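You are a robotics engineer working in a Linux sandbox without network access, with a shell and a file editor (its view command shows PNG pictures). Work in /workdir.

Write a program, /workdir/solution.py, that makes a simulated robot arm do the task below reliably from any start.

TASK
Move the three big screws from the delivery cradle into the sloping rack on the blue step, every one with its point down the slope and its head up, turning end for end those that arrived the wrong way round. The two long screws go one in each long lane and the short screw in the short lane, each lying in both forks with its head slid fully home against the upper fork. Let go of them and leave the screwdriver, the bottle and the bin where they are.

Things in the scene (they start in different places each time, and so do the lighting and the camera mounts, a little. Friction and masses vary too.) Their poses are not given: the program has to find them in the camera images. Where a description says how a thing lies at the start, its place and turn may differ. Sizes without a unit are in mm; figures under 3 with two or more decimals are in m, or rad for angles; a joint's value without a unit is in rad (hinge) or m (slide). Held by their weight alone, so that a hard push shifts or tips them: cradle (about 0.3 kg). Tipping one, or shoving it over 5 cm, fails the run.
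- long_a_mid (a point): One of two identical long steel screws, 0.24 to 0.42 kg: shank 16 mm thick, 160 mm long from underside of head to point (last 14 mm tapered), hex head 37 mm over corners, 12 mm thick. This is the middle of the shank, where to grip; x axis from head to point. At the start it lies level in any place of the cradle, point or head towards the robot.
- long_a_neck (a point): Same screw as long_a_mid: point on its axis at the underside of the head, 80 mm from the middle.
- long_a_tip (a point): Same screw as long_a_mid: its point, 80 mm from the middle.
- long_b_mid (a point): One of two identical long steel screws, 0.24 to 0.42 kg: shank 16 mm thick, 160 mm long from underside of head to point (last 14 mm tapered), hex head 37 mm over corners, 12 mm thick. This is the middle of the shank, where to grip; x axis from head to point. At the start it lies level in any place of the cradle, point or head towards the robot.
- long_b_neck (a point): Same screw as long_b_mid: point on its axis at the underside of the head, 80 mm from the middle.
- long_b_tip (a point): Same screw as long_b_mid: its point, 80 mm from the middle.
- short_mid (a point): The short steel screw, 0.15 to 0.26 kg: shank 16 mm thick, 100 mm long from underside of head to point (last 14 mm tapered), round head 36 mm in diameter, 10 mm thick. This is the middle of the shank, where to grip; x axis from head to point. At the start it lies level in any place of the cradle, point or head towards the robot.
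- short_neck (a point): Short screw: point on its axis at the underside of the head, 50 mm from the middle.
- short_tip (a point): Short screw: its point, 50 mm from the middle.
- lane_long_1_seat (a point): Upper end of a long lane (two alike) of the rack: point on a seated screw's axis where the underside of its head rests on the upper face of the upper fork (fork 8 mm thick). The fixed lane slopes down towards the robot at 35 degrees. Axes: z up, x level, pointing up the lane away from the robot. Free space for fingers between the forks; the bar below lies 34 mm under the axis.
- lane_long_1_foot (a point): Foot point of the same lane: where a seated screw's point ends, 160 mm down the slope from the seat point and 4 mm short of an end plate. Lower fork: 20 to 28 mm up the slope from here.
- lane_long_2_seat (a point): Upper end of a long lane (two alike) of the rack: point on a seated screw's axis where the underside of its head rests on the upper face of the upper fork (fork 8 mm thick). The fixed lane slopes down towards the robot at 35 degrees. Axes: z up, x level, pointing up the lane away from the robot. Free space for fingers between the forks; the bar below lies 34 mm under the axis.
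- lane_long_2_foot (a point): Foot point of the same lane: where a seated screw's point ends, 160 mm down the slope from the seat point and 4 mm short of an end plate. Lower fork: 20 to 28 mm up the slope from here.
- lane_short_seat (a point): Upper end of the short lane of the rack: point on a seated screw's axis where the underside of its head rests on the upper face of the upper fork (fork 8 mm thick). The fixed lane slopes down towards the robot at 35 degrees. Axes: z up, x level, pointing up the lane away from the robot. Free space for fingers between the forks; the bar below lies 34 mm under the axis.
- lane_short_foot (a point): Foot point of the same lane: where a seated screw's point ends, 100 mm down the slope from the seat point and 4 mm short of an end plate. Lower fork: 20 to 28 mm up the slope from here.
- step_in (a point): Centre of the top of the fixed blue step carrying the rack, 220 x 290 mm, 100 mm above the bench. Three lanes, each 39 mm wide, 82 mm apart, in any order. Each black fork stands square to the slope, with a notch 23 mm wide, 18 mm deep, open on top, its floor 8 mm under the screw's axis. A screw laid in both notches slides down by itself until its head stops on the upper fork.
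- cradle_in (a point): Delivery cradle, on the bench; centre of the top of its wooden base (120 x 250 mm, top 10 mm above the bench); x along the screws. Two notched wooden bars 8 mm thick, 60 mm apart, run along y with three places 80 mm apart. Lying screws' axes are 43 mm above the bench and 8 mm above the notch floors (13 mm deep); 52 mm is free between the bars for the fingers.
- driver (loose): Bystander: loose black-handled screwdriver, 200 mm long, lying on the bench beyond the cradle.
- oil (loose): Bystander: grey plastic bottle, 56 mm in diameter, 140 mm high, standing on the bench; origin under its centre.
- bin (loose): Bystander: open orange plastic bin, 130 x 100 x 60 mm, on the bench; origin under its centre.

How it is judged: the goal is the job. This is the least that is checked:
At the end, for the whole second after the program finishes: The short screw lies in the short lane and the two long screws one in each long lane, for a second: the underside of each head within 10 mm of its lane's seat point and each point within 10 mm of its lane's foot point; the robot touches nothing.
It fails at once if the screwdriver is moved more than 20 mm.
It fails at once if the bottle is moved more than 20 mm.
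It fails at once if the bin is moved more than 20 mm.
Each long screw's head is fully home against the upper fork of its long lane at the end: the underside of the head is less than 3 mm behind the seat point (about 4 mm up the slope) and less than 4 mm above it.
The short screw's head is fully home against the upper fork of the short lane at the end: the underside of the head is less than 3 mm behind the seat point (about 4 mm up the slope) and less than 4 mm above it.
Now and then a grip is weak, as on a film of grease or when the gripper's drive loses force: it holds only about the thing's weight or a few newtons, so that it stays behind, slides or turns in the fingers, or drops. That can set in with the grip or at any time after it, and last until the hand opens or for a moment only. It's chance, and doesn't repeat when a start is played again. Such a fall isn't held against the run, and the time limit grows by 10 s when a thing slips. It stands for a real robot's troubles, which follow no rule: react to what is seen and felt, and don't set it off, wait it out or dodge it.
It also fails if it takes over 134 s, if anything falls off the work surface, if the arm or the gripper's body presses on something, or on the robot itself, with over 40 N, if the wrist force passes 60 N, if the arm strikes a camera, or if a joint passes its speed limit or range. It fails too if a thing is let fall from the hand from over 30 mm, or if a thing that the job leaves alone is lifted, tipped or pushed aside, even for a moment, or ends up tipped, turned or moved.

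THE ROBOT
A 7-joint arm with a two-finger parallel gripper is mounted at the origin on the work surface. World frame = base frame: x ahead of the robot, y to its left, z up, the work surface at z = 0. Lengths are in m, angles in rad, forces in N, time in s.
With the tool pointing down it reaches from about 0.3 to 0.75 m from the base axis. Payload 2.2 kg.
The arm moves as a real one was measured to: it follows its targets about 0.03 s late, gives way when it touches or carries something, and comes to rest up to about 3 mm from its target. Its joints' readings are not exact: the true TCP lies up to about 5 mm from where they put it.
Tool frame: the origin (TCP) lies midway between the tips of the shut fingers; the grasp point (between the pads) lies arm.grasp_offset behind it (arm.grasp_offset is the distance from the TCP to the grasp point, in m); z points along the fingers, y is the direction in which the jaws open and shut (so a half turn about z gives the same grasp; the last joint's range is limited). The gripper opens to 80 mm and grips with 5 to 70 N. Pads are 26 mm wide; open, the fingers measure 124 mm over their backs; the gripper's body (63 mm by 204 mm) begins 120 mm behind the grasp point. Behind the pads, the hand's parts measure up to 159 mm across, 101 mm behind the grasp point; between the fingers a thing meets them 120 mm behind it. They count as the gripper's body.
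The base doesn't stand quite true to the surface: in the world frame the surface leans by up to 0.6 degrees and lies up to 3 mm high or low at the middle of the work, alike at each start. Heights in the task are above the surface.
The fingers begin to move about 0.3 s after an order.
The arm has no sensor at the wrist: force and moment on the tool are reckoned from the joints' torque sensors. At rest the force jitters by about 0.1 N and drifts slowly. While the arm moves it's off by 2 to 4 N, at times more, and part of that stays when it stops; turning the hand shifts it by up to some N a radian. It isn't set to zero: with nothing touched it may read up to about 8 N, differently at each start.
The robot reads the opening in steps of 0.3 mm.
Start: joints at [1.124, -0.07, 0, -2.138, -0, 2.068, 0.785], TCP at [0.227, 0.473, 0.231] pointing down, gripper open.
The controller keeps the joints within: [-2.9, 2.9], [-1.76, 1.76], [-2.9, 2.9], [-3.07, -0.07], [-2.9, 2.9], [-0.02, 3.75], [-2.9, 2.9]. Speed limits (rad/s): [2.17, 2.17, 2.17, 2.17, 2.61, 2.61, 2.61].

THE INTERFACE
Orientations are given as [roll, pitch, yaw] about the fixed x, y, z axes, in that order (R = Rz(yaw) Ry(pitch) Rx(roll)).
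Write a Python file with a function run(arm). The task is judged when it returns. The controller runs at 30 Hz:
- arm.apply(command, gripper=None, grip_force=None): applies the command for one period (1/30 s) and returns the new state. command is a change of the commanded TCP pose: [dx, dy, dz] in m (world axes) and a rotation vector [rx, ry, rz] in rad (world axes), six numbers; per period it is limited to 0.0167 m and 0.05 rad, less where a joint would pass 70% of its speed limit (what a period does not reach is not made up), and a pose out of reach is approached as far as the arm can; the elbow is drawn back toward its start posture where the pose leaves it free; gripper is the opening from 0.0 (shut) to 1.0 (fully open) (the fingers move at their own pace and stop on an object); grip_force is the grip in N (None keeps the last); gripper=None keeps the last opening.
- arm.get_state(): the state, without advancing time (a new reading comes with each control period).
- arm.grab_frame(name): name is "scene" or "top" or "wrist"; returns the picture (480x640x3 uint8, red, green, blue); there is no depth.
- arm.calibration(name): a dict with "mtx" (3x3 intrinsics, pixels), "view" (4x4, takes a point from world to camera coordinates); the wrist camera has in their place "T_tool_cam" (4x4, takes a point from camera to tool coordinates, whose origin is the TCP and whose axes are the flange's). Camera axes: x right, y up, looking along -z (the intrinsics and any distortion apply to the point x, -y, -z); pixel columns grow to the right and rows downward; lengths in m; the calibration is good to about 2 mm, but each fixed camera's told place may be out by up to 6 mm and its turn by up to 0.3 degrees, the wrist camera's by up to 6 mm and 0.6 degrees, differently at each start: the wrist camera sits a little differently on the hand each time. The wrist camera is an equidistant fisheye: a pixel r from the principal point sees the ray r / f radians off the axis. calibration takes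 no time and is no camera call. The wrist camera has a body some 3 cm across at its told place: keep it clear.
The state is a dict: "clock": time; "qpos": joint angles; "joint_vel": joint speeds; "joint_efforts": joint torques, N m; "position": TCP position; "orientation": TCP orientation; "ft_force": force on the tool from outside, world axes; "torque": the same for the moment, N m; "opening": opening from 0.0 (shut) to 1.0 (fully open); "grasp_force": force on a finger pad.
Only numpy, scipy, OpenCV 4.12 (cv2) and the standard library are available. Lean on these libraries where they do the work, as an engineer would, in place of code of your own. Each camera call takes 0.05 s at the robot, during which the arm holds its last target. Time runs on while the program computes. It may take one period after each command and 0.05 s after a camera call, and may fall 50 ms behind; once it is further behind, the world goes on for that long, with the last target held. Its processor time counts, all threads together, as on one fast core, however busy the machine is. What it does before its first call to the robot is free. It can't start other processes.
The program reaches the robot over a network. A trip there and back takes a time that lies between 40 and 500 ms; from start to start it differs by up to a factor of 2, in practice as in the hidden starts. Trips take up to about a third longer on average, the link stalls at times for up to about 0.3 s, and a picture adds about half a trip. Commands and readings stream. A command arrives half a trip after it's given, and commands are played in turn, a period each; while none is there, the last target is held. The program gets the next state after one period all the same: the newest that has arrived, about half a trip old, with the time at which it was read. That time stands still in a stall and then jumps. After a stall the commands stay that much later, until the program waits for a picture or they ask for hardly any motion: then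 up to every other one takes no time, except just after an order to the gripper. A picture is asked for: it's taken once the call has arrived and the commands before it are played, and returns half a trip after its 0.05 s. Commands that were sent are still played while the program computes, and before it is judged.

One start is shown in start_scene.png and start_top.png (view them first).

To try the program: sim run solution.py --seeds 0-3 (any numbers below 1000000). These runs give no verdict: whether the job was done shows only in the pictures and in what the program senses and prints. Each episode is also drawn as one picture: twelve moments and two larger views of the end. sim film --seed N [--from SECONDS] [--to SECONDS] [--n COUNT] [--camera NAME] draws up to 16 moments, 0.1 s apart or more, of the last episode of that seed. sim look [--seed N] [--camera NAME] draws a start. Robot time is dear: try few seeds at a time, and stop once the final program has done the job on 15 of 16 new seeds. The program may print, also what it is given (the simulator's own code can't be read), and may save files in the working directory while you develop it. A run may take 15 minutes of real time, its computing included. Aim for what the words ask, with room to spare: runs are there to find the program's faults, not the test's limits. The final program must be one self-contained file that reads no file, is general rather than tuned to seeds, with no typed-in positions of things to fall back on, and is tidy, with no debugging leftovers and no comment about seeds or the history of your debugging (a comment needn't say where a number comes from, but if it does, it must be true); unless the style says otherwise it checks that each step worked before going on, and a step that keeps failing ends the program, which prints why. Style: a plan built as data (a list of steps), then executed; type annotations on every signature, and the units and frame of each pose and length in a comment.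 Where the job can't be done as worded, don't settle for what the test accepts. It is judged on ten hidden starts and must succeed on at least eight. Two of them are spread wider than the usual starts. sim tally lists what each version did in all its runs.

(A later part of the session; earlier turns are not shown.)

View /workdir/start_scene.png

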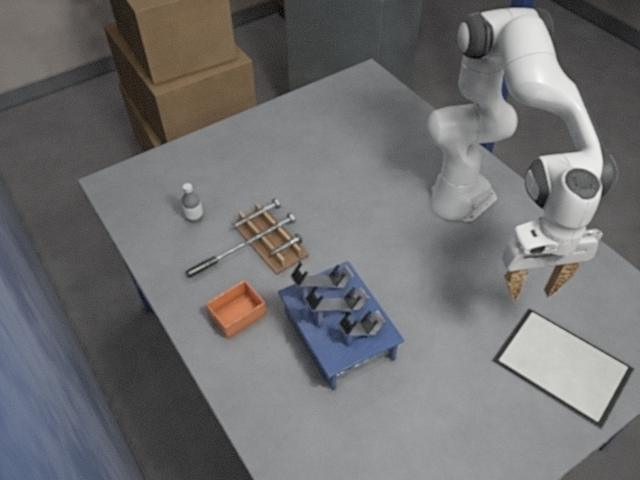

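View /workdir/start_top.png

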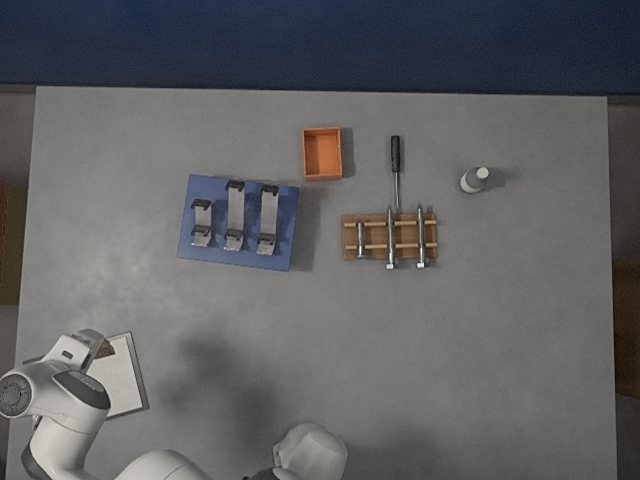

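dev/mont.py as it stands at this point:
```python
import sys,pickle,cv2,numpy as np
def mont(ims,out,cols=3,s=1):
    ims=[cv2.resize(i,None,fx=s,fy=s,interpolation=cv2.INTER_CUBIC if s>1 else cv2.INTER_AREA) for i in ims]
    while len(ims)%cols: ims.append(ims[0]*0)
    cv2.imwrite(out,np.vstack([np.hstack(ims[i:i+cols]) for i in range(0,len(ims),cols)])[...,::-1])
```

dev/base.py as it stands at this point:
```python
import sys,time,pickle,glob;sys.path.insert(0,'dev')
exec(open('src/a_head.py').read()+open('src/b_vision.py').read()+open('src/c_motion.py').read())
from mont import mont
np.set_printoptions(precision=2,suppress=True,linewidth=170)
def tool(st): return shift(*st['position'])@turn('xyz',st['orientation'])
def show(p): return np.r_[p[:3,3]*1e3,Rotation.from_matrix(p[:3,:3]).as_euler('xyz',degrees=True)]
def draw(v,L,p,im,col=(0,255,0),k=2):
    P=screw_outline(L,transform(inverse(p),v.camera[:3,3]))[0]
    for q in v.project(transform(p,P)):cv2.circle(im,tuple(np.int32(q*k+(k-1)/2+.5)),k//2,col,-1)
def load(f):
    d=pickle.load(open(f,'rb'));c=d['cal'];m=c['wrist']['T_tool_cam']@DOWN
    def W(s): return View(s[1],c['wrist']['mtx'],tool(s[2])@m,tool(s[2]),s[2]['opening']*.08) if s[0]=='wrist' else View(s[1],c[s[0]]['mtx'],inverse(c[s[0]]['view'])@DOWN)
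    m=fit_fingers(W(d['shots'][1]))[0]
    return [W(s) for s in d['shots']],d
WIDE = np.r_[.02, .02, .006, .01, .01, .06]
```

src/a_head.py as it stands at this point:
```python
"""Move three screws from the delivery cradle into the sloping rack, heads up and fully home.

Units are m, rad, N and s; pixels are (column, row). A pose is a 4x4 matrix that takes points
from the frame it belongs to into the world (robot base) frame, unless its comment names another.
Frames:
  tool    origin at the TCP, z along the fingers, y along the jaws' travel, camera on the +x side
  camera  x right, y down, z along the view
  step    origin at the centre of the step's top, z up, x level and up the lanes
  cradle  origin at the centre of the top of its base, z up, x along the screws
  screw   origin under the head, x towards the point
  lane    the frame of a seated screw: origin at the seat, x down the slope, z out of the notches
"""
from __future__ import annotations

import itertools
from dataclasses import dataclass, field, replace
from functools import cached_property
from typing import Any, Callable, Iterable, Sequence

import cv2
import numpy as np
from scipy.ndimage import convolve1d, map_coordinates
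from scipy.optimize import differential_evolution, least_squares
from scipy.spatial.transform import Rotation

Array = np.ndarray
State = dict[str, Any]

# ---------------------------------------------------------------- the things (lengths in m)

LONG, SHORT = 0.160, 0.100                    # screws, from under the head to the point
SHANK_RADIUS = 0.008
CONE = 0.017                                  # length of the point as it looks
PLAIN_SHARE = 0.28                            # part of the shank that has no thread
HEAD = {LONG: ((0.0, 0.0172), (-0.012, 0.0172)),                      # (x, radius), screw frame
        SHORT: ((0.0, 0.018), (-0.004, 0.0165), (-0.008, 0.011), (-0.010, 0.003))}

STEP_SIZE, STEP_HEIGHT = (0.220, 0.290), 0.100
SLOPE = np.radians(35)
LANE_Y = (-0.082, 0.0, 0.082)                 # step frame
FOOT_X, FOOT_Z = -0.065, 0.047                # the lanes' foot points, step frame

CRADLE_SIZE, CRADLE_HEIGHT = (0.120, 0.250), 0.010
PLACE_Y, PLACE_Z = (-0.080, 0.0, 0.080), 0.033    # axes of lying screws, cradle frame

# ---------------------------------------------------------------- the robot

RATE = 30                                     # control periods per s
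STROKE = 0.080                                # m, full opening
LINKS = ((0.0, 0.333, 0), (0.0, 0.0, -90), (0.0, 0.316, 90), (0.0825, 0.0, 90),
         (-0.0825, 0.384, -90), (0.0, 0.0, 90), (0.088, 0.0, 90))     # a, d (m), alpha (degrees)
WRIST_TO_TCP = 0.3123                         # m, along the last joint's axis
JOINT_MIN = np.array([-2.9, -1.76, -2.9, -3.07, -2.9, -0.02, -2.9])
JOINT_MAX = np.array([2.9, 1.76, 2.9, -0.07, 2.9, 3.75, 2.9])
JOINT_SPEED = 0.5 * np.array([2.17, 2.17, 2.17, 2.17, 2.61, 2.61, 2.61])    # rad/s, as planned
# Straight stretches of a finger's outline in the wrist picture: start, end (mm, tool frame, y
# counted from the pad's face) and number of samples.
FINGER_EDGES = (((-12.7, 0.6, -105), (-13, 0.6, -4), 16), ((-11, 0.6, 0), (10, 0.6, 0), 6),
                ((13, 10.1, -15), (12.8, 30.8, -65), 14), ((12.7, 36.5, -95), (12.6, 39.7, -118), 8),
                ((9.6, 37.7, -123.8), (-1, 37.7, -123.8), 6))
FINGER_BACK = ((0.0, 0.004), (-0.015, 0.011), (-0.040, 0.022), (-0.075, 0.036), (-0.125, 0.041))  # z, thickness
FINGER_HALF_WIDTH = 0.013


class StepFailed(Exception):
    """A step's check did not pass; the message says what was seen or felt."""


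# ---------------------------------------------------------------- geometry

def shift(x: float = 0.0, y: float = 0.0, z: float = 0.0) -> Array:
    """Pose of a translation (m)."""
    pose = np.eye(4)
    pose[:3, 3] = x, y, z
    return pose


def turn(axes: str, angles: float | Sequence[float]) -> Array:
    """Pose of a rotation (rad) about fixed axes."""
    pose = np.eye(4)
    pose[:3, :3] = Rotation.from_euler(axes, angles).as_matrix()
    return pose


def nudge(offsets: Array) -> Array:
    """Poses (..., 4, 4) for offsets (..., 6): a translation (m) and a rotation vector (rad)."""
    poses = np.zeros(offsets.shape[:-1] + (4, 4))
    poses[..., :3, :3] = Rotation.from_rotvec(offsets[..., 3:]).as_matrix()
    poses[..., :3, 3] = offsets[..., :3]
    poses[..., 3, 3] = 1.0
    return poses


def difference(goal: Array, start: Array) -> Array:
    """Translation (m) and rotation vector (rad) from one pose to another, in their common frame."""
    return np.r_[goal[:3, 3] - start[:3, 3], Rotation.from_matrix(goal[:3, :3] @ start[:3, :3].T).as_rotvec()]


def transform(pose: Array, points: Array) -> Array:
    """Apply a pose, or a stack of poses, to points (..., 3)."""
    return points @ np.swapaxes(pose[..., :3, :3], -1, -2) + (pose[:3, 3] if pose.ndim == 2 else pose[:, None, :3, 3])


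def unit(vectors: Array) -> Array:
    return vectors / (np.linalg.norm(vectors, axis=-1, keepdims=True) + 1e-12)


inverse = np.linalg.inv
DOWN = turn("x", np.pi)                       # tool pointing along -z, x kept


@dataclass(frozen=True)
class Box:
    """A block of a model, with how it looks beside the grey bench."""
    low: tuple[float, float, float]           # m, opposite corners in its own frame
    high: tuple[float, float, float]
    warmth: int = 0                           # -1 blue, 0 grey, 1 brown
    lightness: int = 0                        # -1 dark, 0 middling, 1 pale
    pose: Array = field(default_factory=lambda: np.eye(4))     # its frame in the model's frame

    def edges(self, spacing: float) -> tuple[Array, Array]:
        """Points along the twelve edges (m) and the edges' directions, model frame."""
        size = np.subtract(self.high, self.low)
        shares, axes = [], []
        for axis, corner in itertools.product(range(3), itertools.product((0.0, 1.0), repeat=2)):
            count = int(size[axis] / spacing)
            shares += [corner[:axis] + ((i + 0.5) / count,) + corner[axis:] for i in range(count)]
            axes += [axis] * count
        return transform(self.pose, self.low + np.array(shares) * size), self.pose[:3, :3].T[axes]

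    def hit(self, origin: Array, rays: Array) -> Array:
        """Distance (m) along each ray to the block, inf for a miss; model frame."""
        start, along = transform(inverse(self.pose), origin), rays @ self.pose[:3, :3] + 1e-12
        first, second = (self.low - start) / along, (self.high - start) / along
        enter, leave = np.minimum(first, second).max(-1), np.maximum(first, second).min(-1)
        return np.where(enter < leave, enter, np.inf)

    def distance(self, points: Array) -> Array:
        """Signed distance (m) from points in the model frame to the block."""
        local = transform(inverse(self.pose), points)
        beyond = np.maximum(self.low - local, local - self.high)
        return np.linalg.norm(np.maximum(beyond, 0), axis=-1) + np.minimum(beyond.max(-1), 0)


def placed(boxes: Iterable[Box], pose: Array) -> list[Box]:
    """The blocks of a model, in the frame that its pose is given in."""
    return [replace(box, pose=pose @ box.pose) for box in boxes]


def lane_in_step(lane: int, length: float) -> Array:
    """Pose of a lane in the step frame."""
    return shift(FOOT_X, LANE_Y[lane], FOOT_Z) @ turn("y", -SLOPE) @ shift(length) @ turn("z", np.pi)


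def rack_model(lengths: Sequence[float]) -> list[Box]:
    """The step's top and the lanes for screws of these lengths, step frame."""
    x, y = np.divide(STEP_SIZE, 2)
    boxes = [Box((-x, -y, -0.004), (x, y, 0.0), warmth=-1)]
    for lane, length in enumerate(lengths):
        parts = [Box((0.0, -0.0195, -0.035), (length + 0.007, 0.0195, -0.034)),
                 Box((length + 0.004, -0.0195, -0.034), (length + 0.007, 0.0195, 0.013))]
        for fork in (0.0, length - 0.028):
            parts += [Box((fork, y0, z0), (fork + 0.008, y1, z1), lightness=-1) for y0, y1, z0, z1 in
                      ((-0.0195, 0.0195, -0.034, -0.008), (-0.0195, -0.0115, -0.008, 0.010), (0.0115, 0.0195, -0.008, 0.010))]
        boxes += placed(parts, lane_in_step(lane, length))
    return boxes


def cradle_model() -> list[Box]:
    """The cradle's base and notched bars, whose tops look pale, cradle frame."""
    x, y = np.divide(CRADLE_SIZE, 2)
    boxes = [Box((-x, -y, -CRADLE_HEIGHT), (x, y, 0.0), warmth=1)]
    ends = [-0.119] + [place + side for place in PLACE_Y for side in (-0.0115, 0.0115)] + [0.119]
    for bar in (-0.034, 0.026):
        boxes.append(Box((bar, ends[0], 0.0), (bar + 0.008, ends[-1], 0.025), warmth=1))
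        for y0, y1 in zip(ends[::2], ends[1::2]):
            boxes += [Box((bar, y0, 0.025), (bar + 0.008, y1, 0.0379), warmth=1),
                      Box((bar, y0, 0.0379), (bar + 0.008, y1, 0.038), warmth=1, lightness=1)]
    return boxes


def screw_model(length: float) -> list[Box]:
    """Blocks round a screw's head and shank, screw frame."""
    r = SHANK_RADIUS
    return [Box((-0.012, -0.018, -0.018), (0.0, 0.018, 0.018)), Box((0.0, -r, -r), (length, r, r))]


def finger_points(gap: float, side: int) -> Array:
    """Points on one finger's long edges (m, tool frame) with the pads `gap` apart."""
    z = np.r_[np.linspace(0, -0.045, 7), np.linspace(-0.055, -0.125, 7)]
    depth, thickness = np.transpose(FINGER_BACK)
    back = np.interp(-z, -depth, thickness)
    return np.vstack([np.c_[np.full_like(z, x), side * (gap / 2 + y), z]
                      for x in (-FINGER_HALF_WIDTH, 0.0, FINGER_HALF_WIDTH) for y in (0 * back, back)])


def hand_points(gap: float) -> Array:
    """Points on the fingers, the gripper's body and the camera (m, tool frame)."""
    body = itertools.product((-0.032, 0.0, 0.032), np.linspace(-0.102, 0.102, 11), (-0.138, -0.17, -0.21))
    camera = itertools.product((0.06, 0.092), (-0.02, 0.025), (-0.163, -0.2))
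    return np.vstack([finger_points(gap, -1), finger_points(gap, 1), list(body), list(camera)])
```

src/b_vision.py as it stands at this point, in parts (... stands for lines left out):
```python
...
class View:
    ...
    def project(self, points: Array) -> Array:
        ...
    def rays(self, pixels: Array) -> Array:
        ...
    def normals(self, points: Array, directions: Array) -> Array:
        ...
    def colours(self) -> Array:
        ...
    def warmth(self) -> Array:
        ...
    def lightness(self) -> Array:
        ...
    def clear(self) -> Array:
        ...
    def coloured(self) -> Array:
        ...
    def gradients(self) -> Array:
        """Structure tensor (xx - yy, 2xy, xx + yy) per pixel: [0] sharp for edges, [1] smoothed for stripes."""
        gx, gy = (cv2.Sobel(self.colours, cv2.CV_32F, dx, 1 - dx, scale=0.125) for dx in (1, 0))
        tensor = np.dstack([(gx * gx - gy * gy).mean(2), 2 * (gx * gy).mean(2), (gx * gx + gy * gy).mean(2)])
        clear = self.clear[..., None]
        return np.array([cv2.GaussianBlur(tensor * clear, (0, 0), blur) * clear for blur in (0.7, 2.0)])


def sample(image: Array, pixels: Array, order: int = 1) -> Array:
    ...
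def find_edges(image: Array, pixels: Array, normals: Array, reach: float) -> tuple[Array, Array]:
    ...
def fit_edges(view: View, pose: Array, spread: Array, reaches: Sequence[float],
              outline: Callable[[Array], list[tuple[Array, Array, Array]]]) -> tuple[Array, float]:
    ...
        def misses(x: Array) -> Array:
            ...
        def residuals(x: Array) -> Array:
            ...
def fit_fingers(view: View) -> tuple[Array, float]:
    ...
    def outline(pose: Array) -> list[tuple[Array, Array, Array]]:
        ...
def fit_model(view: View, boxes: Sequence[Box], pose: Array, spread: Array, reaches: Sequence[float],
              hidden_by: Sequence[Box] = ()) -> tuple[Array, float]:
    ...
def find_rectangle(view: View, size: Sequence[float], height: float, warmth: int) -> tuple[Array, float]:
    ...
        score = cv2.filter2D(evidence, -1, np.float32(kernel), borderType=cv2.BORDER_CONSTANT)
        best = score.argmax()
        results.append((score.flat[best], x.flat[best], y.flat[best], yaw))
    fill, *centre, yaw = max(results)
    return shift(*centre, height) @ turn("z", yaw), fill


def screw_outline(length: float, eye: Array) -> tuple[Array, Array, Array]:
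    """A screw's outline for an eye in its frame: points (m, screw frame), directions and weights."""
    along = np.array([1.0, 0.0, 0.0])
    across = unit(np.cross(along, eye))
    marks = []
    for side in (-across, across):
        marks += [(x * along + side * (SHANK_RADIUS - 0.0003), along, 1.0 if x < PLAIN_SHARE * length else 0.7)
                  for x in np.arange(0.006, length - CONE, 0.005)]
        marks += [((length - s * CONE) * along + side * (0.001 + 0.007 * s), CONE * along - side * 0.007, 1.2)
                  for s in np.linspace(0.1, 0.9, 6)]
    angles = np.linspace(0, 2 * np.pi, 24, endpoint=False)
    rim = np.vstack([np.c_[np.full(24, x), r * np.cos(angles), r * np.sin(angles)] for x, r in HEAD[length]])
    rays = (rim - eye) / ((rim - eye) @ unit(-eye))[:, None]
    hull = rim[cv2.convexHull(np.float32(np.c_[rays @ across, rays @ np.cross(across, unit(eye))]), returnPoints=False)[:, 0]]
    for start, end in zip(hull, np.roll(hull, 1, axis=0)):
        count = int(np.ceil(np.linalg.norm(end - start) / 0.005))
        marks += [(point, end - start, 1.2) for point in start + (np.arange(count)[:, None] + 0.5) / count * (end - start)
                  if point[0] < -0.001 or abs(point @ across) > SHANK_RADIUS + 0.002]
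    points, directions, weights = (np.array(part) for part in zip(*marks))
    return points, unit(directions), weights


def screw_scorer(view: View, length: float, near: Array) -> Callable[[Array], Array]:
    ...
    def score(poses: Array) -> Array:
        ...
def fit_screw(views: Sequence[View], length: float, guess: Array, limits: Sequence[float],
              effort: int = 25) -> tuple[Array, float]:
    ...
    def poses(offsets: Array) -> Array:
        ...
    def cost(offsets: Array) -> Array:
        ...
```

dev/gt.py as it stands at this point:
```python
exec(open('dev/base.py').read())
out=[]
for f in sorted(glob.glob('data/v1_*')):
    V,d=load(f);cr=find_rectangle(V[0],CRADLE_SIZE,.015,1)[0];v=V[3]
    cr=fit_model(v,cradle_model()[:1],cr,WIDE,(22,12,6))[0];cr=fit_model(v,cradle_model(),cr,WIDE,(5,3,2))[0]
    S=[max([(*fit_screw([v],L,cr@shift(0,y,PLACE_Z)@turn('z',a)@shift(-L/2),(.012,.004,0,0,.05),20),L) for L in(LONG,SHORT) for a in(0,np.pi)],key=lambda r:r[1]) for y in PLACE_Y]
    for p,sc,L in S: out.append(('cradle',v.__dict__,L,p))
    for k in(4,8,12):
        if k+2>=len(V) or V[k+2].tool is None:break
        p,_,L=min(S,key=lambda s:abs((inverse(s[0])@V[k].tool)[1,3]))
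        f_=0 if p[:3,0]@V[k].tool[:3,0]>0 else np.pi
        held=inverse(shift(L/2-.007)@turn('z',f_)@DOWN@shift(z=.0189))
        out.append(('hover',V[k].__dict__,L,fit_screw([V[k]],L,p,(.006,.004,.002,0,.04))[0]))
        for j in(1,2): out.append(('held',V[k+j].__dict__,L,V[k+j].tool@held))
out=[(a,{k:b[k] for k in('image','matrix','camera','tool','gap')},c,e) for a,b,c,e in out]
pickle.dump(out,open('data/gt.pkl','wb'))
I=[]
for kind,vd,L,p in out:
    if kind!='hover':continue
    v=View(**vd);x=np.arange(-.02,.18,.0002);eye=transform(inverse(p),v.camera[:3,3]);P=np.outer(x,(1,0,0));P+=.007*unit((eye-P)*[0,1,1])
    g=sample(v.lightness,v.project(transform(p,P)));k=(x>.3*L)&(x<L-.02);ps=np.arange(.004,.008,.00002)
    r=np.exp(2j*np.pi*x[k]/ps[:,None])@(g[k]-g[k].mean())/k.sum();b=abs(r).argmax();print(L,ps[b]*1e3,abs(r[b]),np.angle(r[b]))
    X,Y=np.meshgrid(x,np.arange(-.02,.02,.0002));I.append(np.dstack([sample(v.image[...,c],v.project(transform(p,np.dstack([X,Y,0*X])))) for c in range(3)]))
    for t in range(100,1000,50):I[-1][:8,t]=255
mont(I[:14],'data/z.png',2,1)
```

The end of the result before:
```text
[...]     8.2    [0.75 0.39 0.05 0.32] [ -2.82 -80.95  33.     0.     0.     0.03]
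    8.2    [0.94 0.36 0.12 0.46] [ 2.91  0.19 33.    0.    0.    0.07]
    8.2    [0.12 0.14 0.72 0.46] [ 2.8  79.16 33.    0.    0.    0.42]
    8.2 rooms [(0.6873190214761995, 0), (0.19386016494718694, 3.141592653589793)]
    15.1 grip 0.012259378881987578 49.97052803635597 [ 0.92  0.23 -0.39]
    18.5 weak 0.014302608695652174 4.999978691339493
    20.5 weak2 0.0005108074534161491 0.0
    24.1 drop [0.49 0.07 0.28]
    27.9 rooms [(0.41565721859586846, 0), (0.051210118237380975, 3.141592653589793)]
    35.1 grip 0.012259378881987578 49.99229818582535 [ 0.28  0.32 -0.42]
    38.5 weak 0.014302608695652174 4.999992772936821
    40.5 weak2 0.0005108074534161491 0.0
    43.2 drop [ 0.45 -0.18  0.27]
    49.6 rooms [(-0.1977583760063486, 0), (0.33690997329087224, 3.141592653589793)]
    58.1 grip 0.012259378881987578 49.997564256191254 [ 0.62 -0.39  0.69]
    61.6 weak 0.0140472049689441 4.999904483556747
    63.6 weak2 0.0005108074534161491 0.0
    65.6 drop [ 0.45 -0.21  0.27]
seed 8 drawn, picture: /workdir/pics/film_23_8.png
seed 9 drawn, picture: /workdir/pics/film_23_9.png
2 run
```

```bash
cd /workdir; python3 - <<'E'
import sys,glob,os;sys.path.insert(0,'dev')
from mont import *
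I=[];J=[]
for t in(566692,581581):
    d=pickle.load(open(f'data/x_{t}.pkl','rb'));S=d['shots']
    I+=[S[k][1][:,160:480] for k in(6,13,20)];J+=[S[k][1] for k in(9,16,23)]
mont([np.vstack([np.hstack(I),np.hstack(J[:3]),np.hstack(J[3:])])],'data/z.png',1,1)
E
```

View /workdir/data/z.png

View /workdir/pics/film_23_8.png

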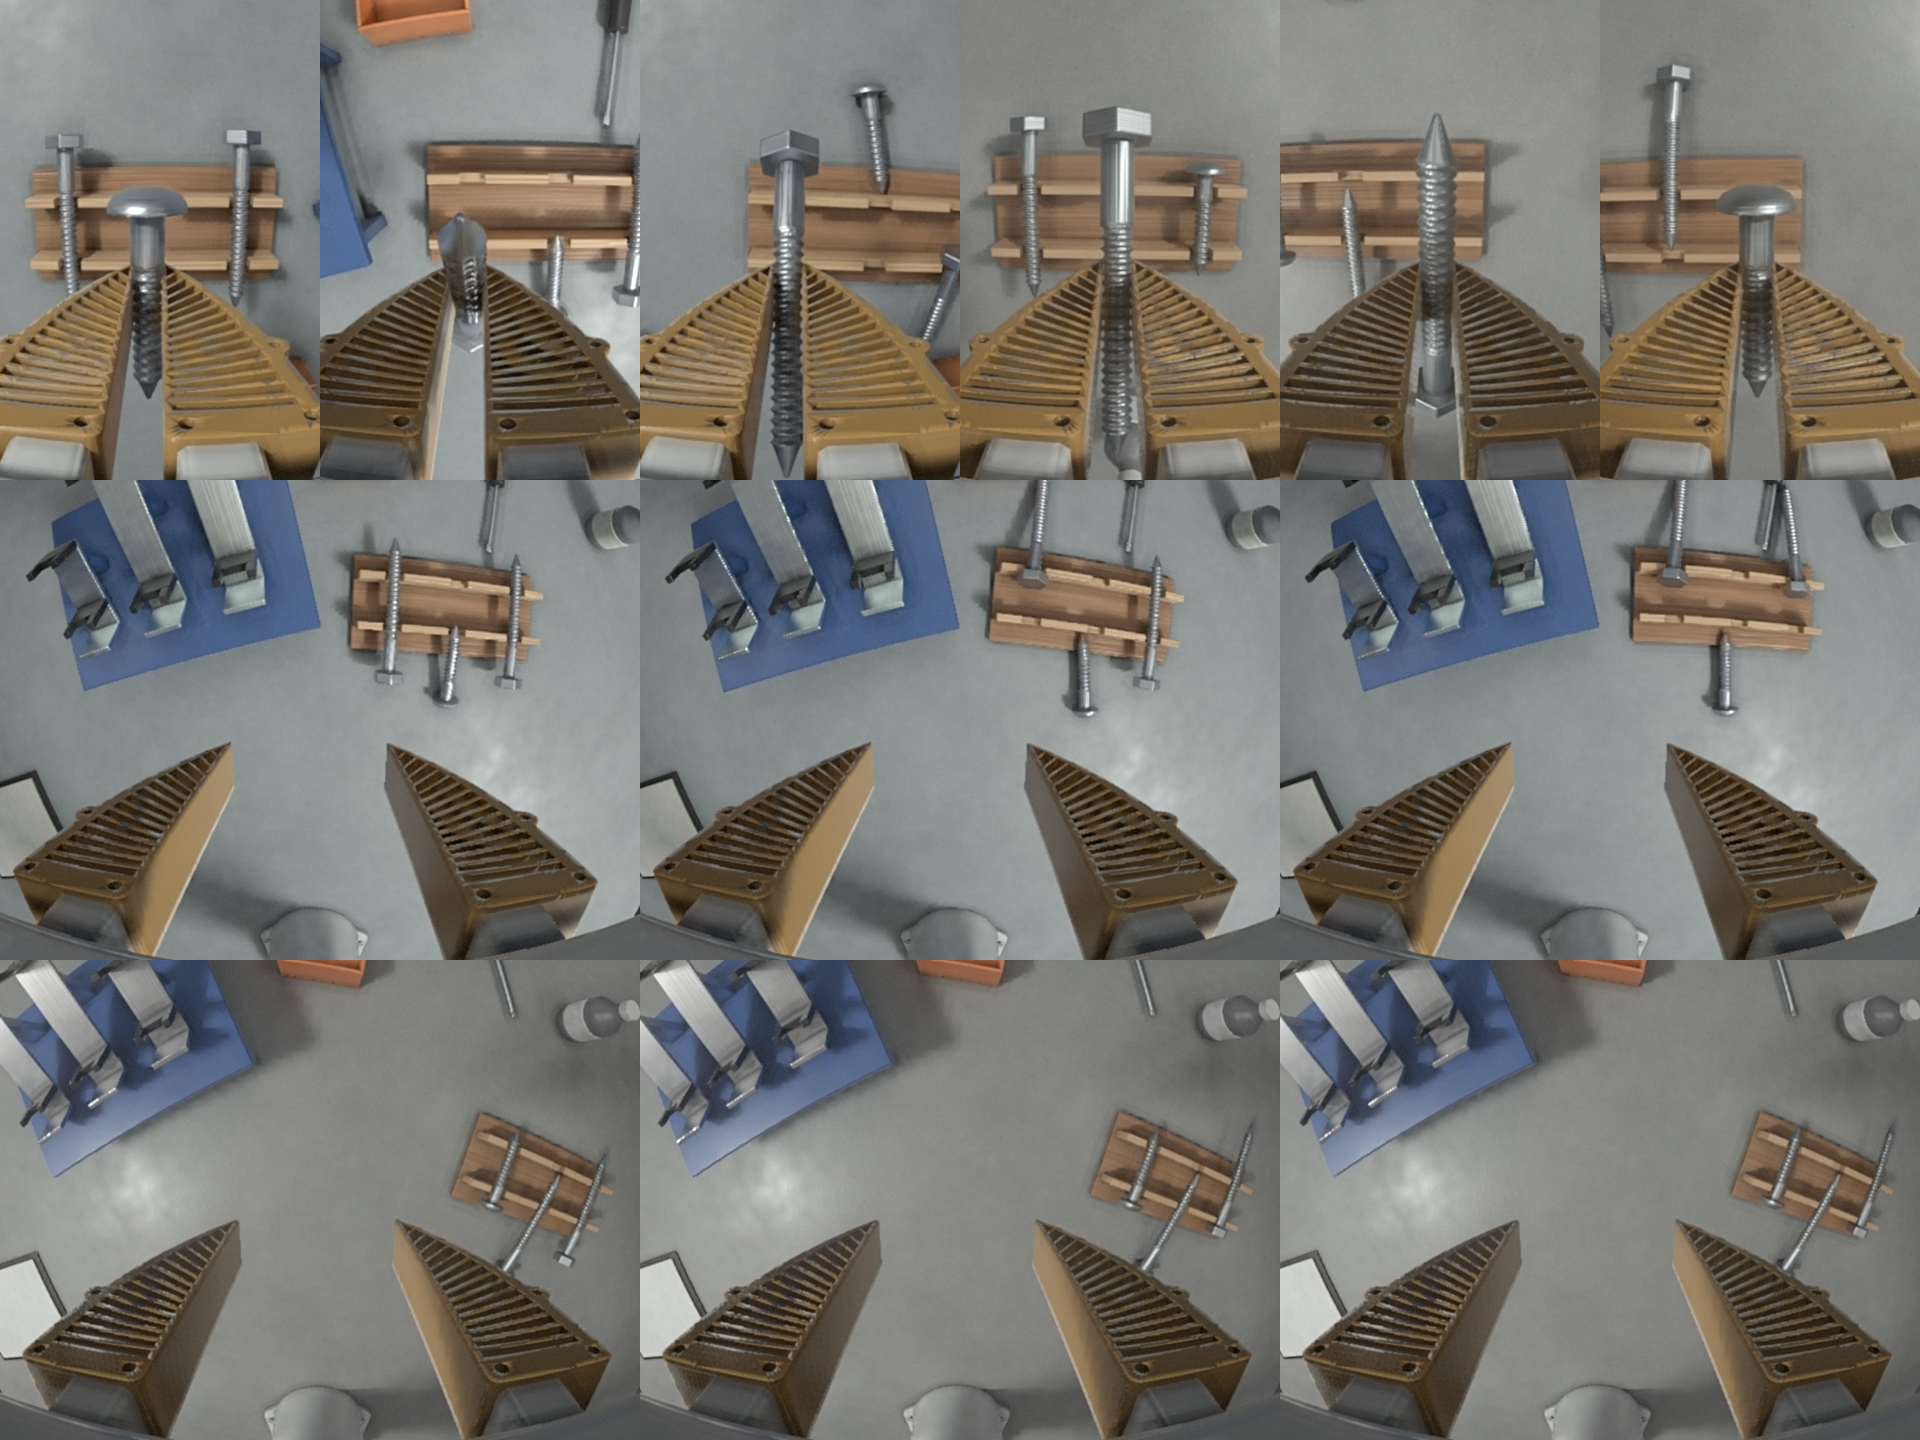

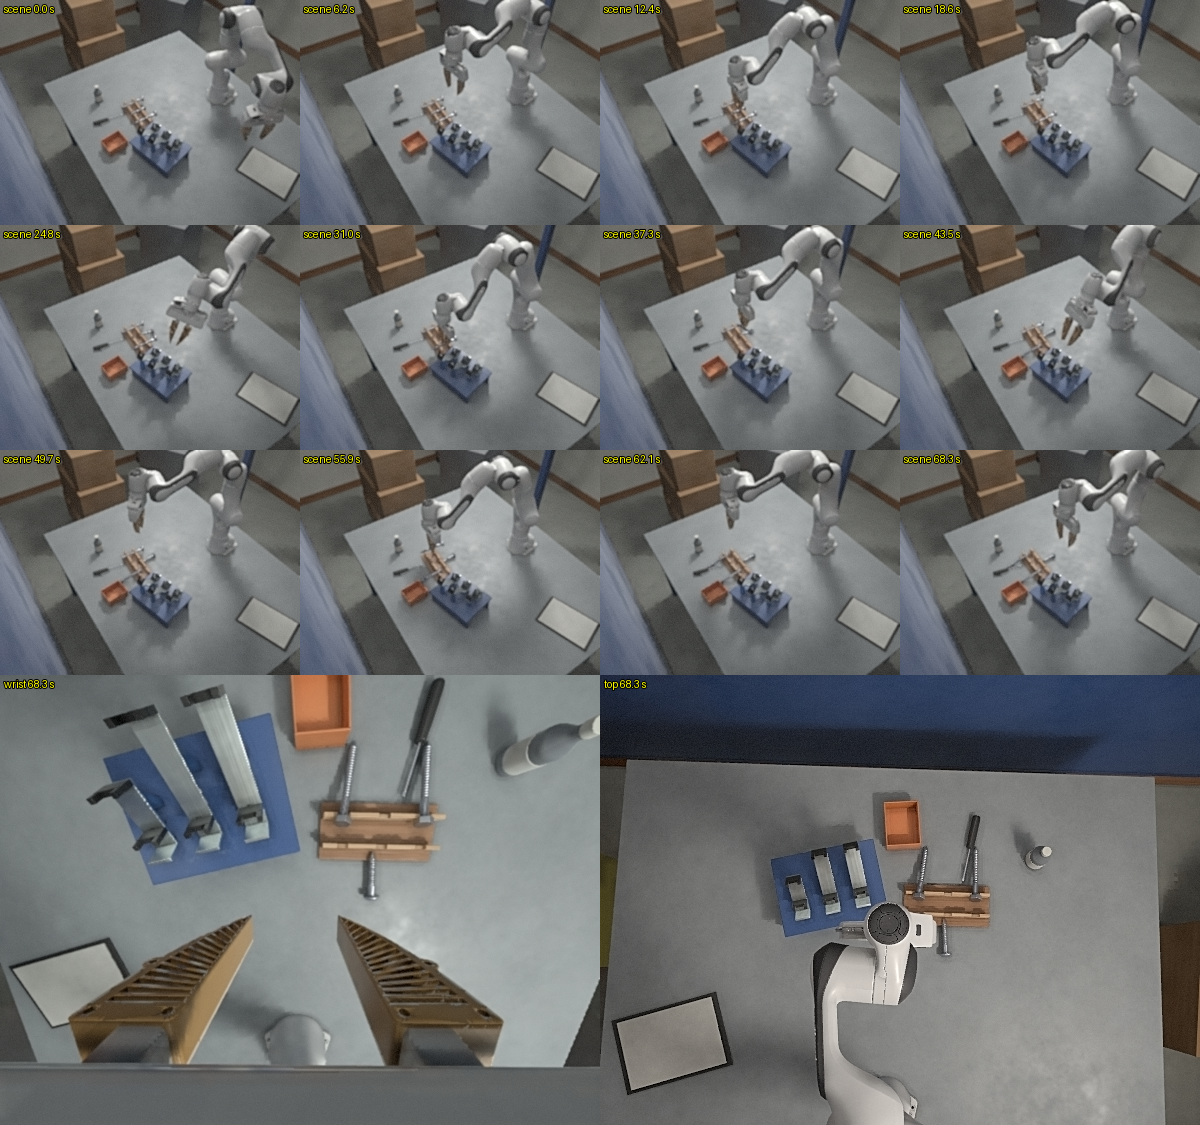

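```bash
cd /workdir; python3 - <<'E'
s=open('src/a_head.py').read()
a=s.index("CONE = 0.017");b=s.index("STEP_SIZE")
s=s[:a]+'''CONE = 0.014
HEAD_RADIUS = {LONG: 0.017, SHORT: 0.018}     # the hexagon is taken as round
THREAD_PITCH, PLAIN_SHARE = 0.00544, 0.25     # as seen: the first quarter of the shank has no thread

'''+s[b:]
open('src/a_head.py','w').write(s)
s=open('src/b_vision.py').read()
s=s.replace('''for blur in (0.7, 2.0)])
''','''for blur in (0.9, 2.0)])

    @cached_property
    def ripple(self) -> Array:
        """Fine detail of the brightness, evened out to about unit size wherever there is some."""
        detail = (self.lightness - cv2.GaussianBlur(self.lightness, (0, 0), 3.0)) * self.clear
        return detail / np.sqrt(cv2.GaussianBlur(detail ** 2, (0, 0), 4.0) + 1.0)
''')
a=s.index("def screw_outline");
s=s[:a]+'''def screw_lines(length: float, poses: Array, eye: Array) -> list[tuple[Array, float]]:
    """The outline of screws (n, 4, 4) as seen from a world point: polylines (n, m, 3) and their weights."""
    neck, along = poses[:, None, :3, 3], poses[:, None, :3, 0]
    sight = unit(eye - neck)
    across = unit(np.cross(along, sight))
    facing = np.cross(across, along)
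    slant = (sight * along).sum(-1, keepdims=True)
    radius, arc = HEAD_RADIUS[length], np.linspace(0, np.pi, 13)[:, None]
    rim = np.sign(slant) * radius * facing
    if length == LONG:
        top, crown = neck - 0.012 * along, rim
    else:
        square = np.sqrt(1 - slant ** 2)
        top = neck - 0.002 * along
        crown = (radius ** 2 * slant * facing - 0.008 ** 2 * square * along) / np.hypot(radius * slant, 0.008 * square)
    lines = [(top + radius * np.cos(arc) * across + np.sin(arc) * crown, 1.2)]
    for side in (across, -across):
        lines.append((neck + radius * np.cos(arc[:5]) * side - np.sin(arc[:5]) * rim, 0.8))
        stretches = [((0.004, 0.0078), (PLAIN_SHARE * length, 0.0078), 0.005, 1.0),
                     ((PLAIN_SHARE * length, 0.0072), (length - CONE, 0.0072), 0.005, 0.6),
                     ((length - CONE + 0.001, 0.006), (length, 0.0008), 0.002, 1.0)]
        if length == LONG:
            stretches.append(((-0.012, radius), (0.0, radius), 0.003, 0.8))
        for start, end, spacing, weight in stretches:
            x, r = np.linspace(start, end, round((end[0] - start[0]) / spacing) + 1).T[..., None]
            lines.append((neck + x * along + r * side, weight))
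    return lines


def rate_screws(view: View, length: float, poses: Array) -> Array:
    """How well screws at poses (n, 4, 4) match a picture: about 0 for nothing, 1 for a screw in full view.

    Edges along the outline and regular stripes on the thread count for it; stripes where a
    screw has none, and colour where it should be steel, count against it.
    """
    eye, corner = view.camera[:3, 3], np.array(view.image.shape[1::-1]) - 1

    def indices(pixels: Array) -> tuple[Array, Array]:
        column, row = np.clip(pixels + 0.5, 0, corner).astype(int).transpose(2, 0, 1)
        return row, column

    def energies(pixels: Array, layer: int) -> tuple[Array, Array, tuple[Array, Array]]:
        """Squared gradient along the segments of polylines, its total, and where they lie."""
        u, v = unit(np.diff(pixels, axis=1)).transpose(2, 0, 1)
        where = indices((pixels[:, 1:] + pixels[:, :-1]) / 2)
        even, odd, total = view.gradients[layer][where].transpose(2, 0, 1)
        return (total + even * (u * u - v * v) + 2 * odd * u * v) / 2, total, where

    lines = screw_lines(length, poses, eye)
    weights = np.concatenate([[weight] * (line.shape[1] - 1) + [0.0] for line, weight in lines])[:-1]
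    lengthwise, total, where = energies(view.project(np.hstack([line for line, _ in lines])), 0)
    score = ((total - 1.5 * lengthwise) / (total + 3.0 ** 2) - 0.2 * view.clear[where]) @ weights

    x = np.arange(0.004, length + 0.012, THREAD_PITCH)
    neck, along = poses[:, None, :3, 3], poses[:, None, :3, 0]
    spine = view.project(neck + x[:, None] * along + 0.007 * unit(np.cross(np.cross(along, eye - neck), along)))
    lengthwise, _, where = energies(spine, 1)
    middles = x[:-1] + THREAD_PITCH / 2
    threaded = (middles > PLAIN_SHARE * length) & (middles < length - CONE)
    score += (lengthwise / (lengthwise + 3.0 ** 2) - 0.3 * view.clear[where]) @ np.where(threaded, 1.5, -1.5)
    score -= view.coloured[where] @ (2.5 * (middles < length - 0.004))

    phases = np.arange(6) / 6
    turns = spine[:, :-1][:, threaded, None] + phases[:, None] * np.diff(spine, axis=1)[:, threaded, None]
    profile = view.ripple[indices(turns.reshape(len(poses), -1, 2))].reshape(turns.shape[:3])
    score += threaded.sum() * 1.5 * np.minimum(profile.mean(1).std(-1), 1.0) ** 2
    return score / (20 + 350 * length)


def fit_screw(views: Sequence[View], length: float, guess: Array, limits: Sequence[float], effort: int = 20,
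              pivot: float | None = None, caution: float = 0.0) -> tuple[Array, float]:
    """Best pose of a screw within `limits` of a guess, and its rating.

    The limits are shifts along x, y, z (m) and turns about y, z (rad) of the screw frame, taken at
    `pivot` (m from the head; the middle by default). `caution` is the rating that a full move costs.
    """
    centre = shift(length / 2 if pivot is None else pivot)

    def poses(shares: Array) -> Array:
        return guess @ centre @ nudge(np.insert(shares.T * limits, 3, 0.0, axis=-1)) @ inverse(centre)

    def cost(shares: Array) -> Array:
        candidates = poses(shares)
        return caution * np.abs(shares).sum(0) - np.mean([rate_screws(view, length, candidates) for view in views], axis=0)

    best = differential_evolution(cost, [(-1, 1)] * 5, x0=np.zeros(5), popsize=effort, maxiter=effort, tol=0, init="halton",
                                  strategy="randtobest1bin", polish=False, vectorized=True, updating="deferred", rng=0)
    return poses(best.x), -best.fun


'''
open('src/b_vision.py','w').write(s)
s=open('dev/base.py').read()
s=s.replace("P=screw_outline(L,transform(inverse(p),v.camera[:3,3]))[0]","P=np.hstack([l for l,_ in screw_lines(L,p[None],v.camera[:3,3])])[0]").replace("v.project(transform(p,P))","v.project(P)")
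open('dev/base.py','w').write(s)
E
cat > dev/t2.py <<'E'
exec(open('dev/base.py').read())
G=pickle.load(open('data/gt.pkl','rb'));M=[]
for kind,vd,L,p in G:
    if kind!='cradle':continue
    v=View(**vd);t=time.process_time()
    R=[fit_screw([v],l,p@shift(L/2+.002)@turn('z',a)@shift(-l/2),(.012,.004,0,0,.05),10) for l in(L,.26-L if 0 else (LONG if L==SHORT else SHORT)) for a in(0,np.pi)]
    M.append([L]+[r[1] for r in R]+list(show(inverse(p)@R[0][0])[:2]))
print(np.array(M),time.process_time()-t)
H=[(View(**vd),L,p) for kind,vd,L,p in G if kind=='held']
for t,Ls in((566692,(SHORT,LONG,LONG)),(581581,(LONG,LONG,SHORT))):
    V,d=load(f'data/x_{t}.pkl')
    for k,L,f in zip((6,13,20),Ls,(np.pi,0,np.pi)):H.append((V[k],L,V[k].tool@inverse(shift(L/2-.007)@turn('z',f)@DOWN@shift(z=.0189))))
I=[]
for v,L,p in H:
    t=time.process_time();g=L/2-.007;c=shift(g)
    def rel(q): m=inverse(p@c)@q@c;return np.r_[m[[0,2],3]*1e3,np.degrees(np.arctan2(m[2,0],m[0,0]))]
    a,sa=fit_screw([v],L,p,(.008,.001,.004,.15,.01),12,g,.02)
    R=[fit_screw([v],L,p@c@turn('y',th)@inverse(c),(.03,.001,.012,.3,.01),16,g,.01) for th in np.radians([-105,-75,-45,-15,15])]
    b,sb=max(R,key=lambda r:r[1])
    print(L,'tip' if p[:3,0]@v.tool[:3,0]>0 else 'head',rate_screws(v,L,p[None]),rel(a),round(sa,2),rel(b),np.array([r[1] for r in R]),round(time.process_time()-t,2))
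    im=(v.image*(.6+.4*v.clear[...,None])).astype(np.uint8);draw(v,L,b,im,k=1);I.append(im[:,200:440])
mont(I[:10]+I[-6:],'data/z.png',8)
E
export OMP_NUM_THREADS=1; python3 dev/t2.py
```

View /workdir/data/z.png

```text
[[ 0.16  0.93  0.59  0.53  0.6   0.31  0.44]
 [ 0.16  0.79  0.39  0.4   0.46 -0.68 -0.04]
 [ 0.1   0.59  0.34  0.13  0.19  1.98  1.08]
 [ 0.16  0.9   0.61  0.5   0.61 -0.6   1.84]
 [ 0.16  0.81  0.54  0.4   0.51  0.23  0.02]
 [ 0.1   0.61  0.42  0.13  0.17 -0.63 -0.42]
 [ 0.16  0.93  0.57  0.56  0.63 -0.52  0.3 ]
 [ 0.1   0.81  0.57  0.2   0.26  0.32  0.51]
 [ 0.16  0.9   0.64  0.44  0.61  0.61  1.05]
 [ 0.16  0.96  0.61  0.53  0.62  0.51  0.26]
 [ 0.16  0.8   0.49  0.44  0.54 -0.9   0.34]
 [ 0.1   0.6   0.43  0.16  0.17 -0.23  0.04]
 [ 0.16  1.05  0.62  0.58  0.6  -0.26 -0.02]
 [ 0.1   0.82  0.56  0.18  0.23  0.05  1.09]
 [ 0.16  0.96  0.53  0.46  0.67 -0.99  0.85]
 [ 0.16  0.91  0.62  0.56  0.6  -1.24  2.16]
 [ 0.1   0.6   0.34  0.14  0.21  0.76  0.77]
 [ 0.16  0.72  0.44  0.37  0.42 -0.18  0.36]
 [ 0.16  1.02  0.63  0.63  0.67  0.16 -0.77]
 [ 0.16  1.    0.6   0.54  0.65  1.21 -0.1 ]
 [ 0.1   0.68  0.48  0.18  0.2   0.15  0.77]
 [ 0.16  1.1   0.61  0.59  0.65  0.11 -0.24]
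 [ 0.1   0.9   0.64  0.25  0.33  1.23  0.05]
 [ 0.16  1.05  0.61  0.58  0.63 -0.21 -0.53]] 0.1258362390000003
0.1 tip [0.38] [ 0.4  -1.34  2.49] 0.45 [-1.02 -5.07 -0.31] [0.11 0.14 0.14 0.48 0.48] 0.27
0.1 tip [0.67] [ 0.32 -3.67  1.01] 0.69 [1.47 0.43 4.49] [0.35 0.22 0.36 0.71 0.7 ] 0.26
0.16 head [0.62] [0.32 1.75 0.06] 0.68 [-0.31 -3.27  3.1 ] [0.17 0.32 0.34 0.7  0.66] 0.33
0.16 head [0.5] [ 0.32 -3.28 -0.16] 0.58 [ 0.39 -4.8   0.8 ] [0.18 0.28 0.29 0.58 0.57] 0.31
0.16 head [0.62] [0.67 0.94 0.52] 0.67 [-0.35 -4.34  5.32] [0.18 0.28 0.35 0.68 0.67] 0.3
0.16 head [0.5] [0.77 0.52 2.22] 0.6 [-0.01  0.21 -1.68] [0.19 0.31 0.3  0.59 0.62] 0.32
0.16 tip [0.42] [-1.43  3.91 -0.99] 0.58 [-1.45  4.5   0.39] [0.31 0.21 0.24 0.64 0.63] 0.32
0.16 tip [0.36] [-2.18  3.93  1.42] 0.52 [-0.92  5.58  0.31] [0.43 0.24 0.23 0.59 0.57] 0.31
0.16 tip [0.54] [-1.97 -0.37  1.65] 0.66 [-2.06 -0.08  2.65] [0.28 0.23 0.32 0.64 0.6 ] 0.29
0.16 tip [0.44] [-0.83  0.44  1.92] 0.61 [-1.02  1.5   2.78] [0.47 0.33 0.32 0.58 0.55] 0.29
0.1 tip [0.42] [ 1.7  -0.29 -1.45] 0.47 [ 0.78 -3.42 -5.28] [0.17 0.2  0.25 0.47 0.49] 0.25
0.1 tip [0.3] [ 1.65 -1.61 -0.39] 0.37 [ 1.49 -1.56  1.85] [0.27 0.16 0.18 0.37 0.37] 0.24
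0.16 tip [0.76] [-1.27  1.01  1.35] 0.79 [-1.92 -0.05  0.95] [0.26 0.25 0.25 0.76 0.76] 0.29
0.16 tip [0.68] [0.32 0.4  0.26] 0.76 [-0.19  0.58  0.3 ] [0.36 0.26 0.33 0.75 0.74] 0.29
0.1 tip [0.44] [2.01 0.18 1.68] 0.52 [2.35 6.91 7.4 ] [0.23 0.22 0.2  0.53 0.53] 0.24
0.1 tip [0.49] [-1.32 -0.83  0.51] 0.55 [-1.99 -4.64 -3.05] [0.33 0.21 0.29 0.56 0.56] 0.23
0.16 tip [0.64] [ 0.99 -0.01  1.13] 0.66 [-3.42  0.42  1.76] [0.25 0.18 0.25 0.68 0.71] 0.29
0.16 tip [0.75] [0.25 0.04 0.63] 0.8 [ 0.58 -0.93  0.44] [0.4  0.23 0.32 0.8  0.8 ] 0.3
0.1 tip [0.41] [-0.43 -2.7  -0.49] 0.46 [-0.75 -3.28 -1.88] [0.11 0.12 0.12 0.45 0.46] 0.25
0.1 tip [0.62] [ 1.    0.23 -2.11] 0.68 [1.92 2.92 0.02] [0.28 0.21 0.3  0.69 0.68] 0.25
0.16 head [0.75] [-0.34 -0.3   0.55] 0.78 [-0.03  1.7  -0.16] [0.21 0.41 0.48 0.78 0.78] 0.3
0.16 head [0.93] [0.74 0.6  0.51] 0.97 [ 0.79  1.19 -0.16] [0.23 0.41 0.38 0.96 0.96] 0.3
0.16 head [0.73] [-0.28 -0.    0.65] 0.75 [-0.36  1.19 -0.65] [0.22 0.39 0.48 0.75 0.75] 0.31
0.16 head [0.79] [ 0.16 -0.2   0.28] 0.82 [-0.01 -0.83  0.97] [0.24 0.39 0.37 0.81 0.82] 0.31
0.16 tip [0.66] [-0.62  0.4   0.66] 0.71 [-1.2   1.49  2.09] [0.28 0.25 0.31 0.77 0.74] 0.31
0.16 tip [0.4] [-1.09  0.27  0.04] 0.53 [-0.2   1.93  1.64] [0.45 0.26 0.24 0.51 0.49] 0.31
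0.16 head [0.63] [ 0.56 -0.73  1.22] 0.91 [0.28 0.48 1.15] [0.17 0.33 0.34 0.88 0.86] 0.3
0.16 head [0.55] [ 0.14  1.78 -1.21] 0.62 [ 0.    3.26 -2.41] [0.21 0.37 0.35 0.64 0.64] 0.29
0.1 head [0.52] [-0.16 -0.39  0.15] 0.62 [-0.42 -0.35  0.24] [0.15 0.31 0.37 0.63 0.62] 0.23
0.1 head [0.44] [ 0. -0.  0.] 0.44 [ 0.27 -1.23  0.67] [0.22 0.3  0.35 0.46 0.44] 0.24
0.1 tip [0.39] [ 0.62 -0.29 -0.52] 0.46 [-0.52 -0.59 -1.87] [0.16 0.2  0.23 0.44 0.43] 0.24
0.1 tip [0.25] [ 1.18  0.2  -0.17] 0.33 [ 2.24  1.9  -0.44] [0.19 0.15 0.14 0.33 0.34] 0.23
0.1 tip [0.64] [-0.16 -0.   -0.11] 0.64 [-0.26 -3.44  0.3 ] [0.27 0.18 0.23 0.64 0.64] 0.24
0.1 tip [0.54] [ 0.21  0.04 -0.79] 0.6 [ 0.11 -0.13 -0.77] [0.33 0.21 0.34 0.59 0.6 ] 0.25
0.16 tip [0.73] [ 1.54 -1.01 -1.03] 0.75 [ 0.92 -4.18 -4.18] [0.34 0.27 0.29 0.76 0.76] 0.3
0.16 tip [0.56] [-0.79 -0.23  2.21] 0.66 [-1.77 -0.63  2.14] [0.49 0.34 0.29 0.63 0.63] 0.3
0.16 tip [0.79] [ 1.84  0.39 -0.5 ] 0.8 [ 1.62 -1.87 -1.92] [0.3  0.26 0.32 0.8  0.81] 0.29
0.16 tip [0.48] [ 0.04 -1.64 -0.1 ] 0.52 [ 0.25 -1.5   0.41] [0.39 0.29 0.32 0.51 0.53] 0.31
0.16 tip [0.82] [-0.59  0.1   0.43] 0.83 [-0.95  0.06  1.41] [0.32 0.23 0.28 0.83 0.83] 0.32
0.16 tip [0.58] [-0.14 -0.26  0.89] 0.59 [-0.57 -0.78  0.54] [0.38 0.23 0.26 0.59 0.58] 0.33
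0.1 head [0.81] [0.99 0.2  1.48] 0.86 [0.65 3.41 1.39] [0.2  0.33 0.52 0.87 0.87] 0.28
0.1 head [0.57] [-0.09  2.13 -1.1 ] 0.62 [ 0.42  1.14 -0.44] [0.29 0.38 0.39 0.63 0.62] 0.28
0.16 head [1.06] [0.71 0.37 1.24] 1.12 [ 0.57 -0.12  2.67] [0.24 0.41 0.42 1.11 1.1 ] 0.33
0.16 head [0.74] [ 0.53  0.94 -0.15] 0.81 [ 0.81 -1.21  1.17] [0.35 0.48 0.49 0.8  0.81] 0.34
0.1 head [0.6] [-0.37 -0.83  0.74] 0.71 [-0.03 -1.41  2.31] [0.14 0.37 0.5  0.71 0.67] 0.27
0.16 tip [-0.19] [3.33 0.08 0.58] -0.07 [ 0.2  -3.59 51.49] [ 0.27  0.3   0.35  0.14 -0.06] 0.33
0.16 head [0.08] [7.92 2.84 7.97] 0.25 [-0.89 -4.68 35.56] [0.24 0.51 0.95 0.88 0.34] 0.33
0.16 head [0.29] [ 0.47 -1.74  7.9 ] 0.52 [-0.16 -0.34 13.63] [0.15 0.27 0.5  0.72 0.36] 0.34
0.16 tip [0.25] [-4.15 -3.54  8.5 ] 0.35 [-2.67 -0.9  21.04] [0.15 0.17 0.44 0.59 0.35] 0.33
0.1 head [0.47] [0.19 0.84 1.83] 0.52 [ 0.56 -1.29  2.16] [0.1  0.24 0.34 0.53 0.51] 0.25
```

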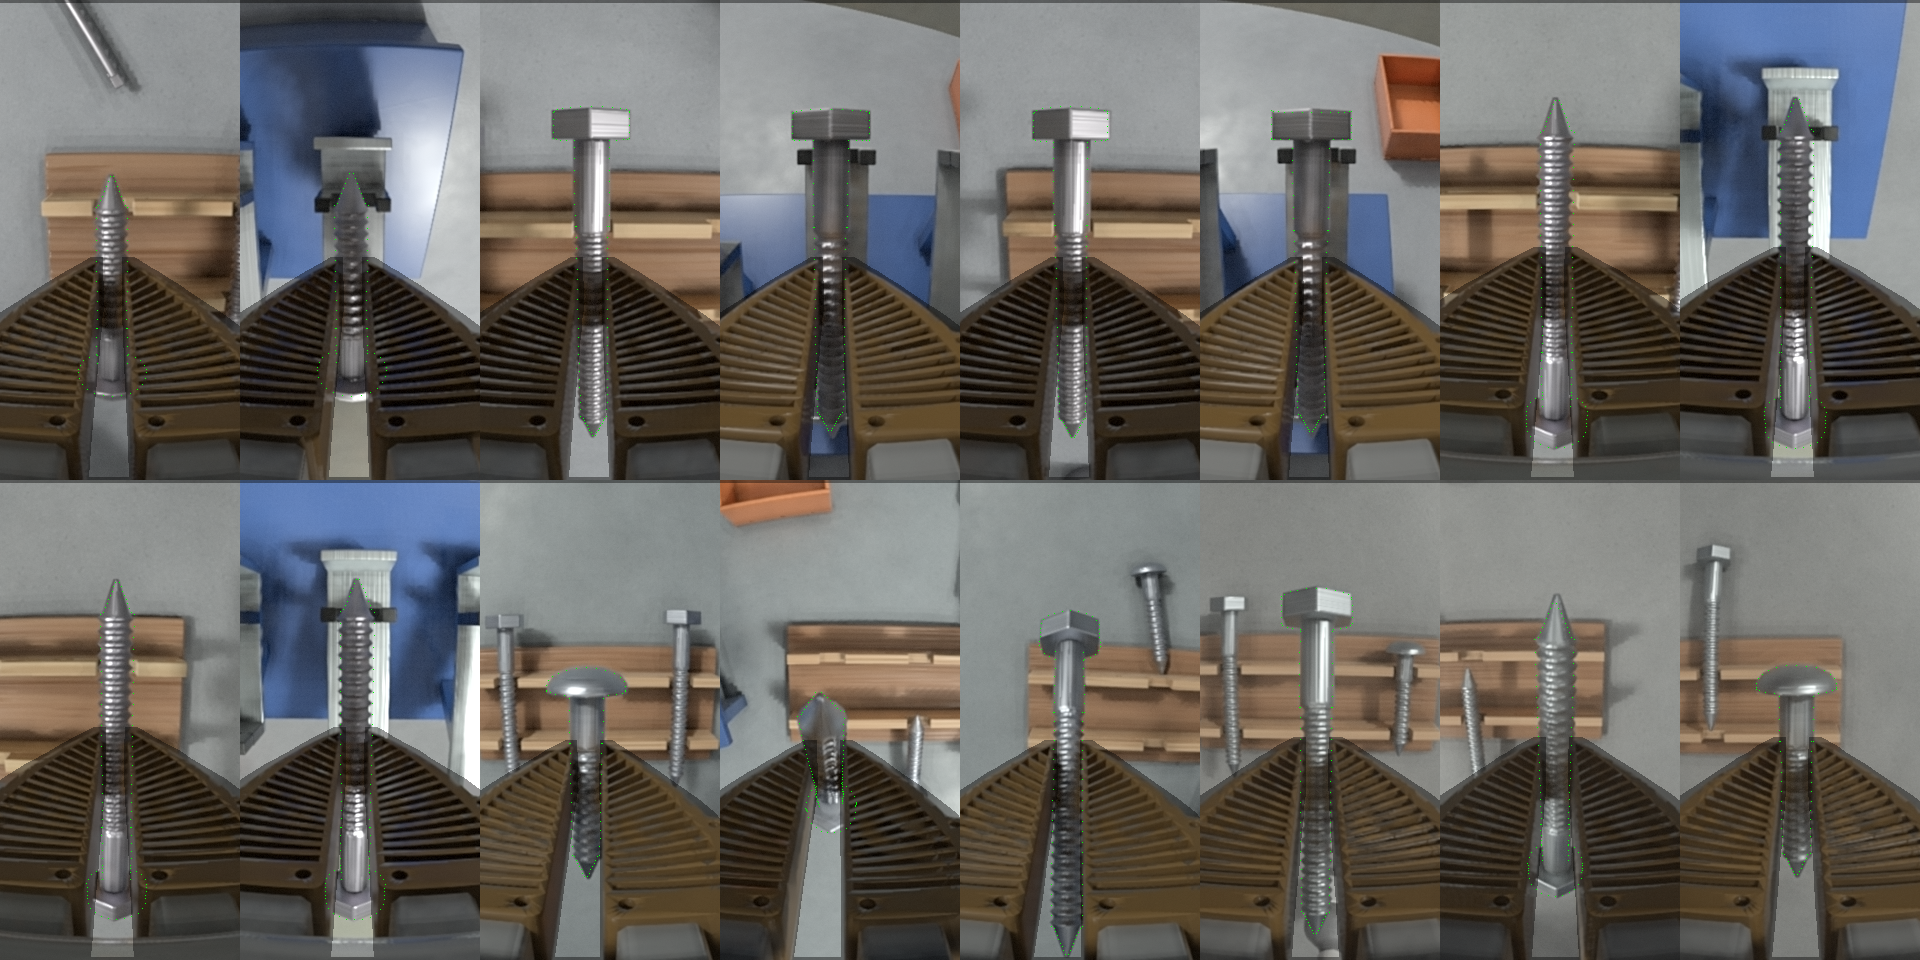

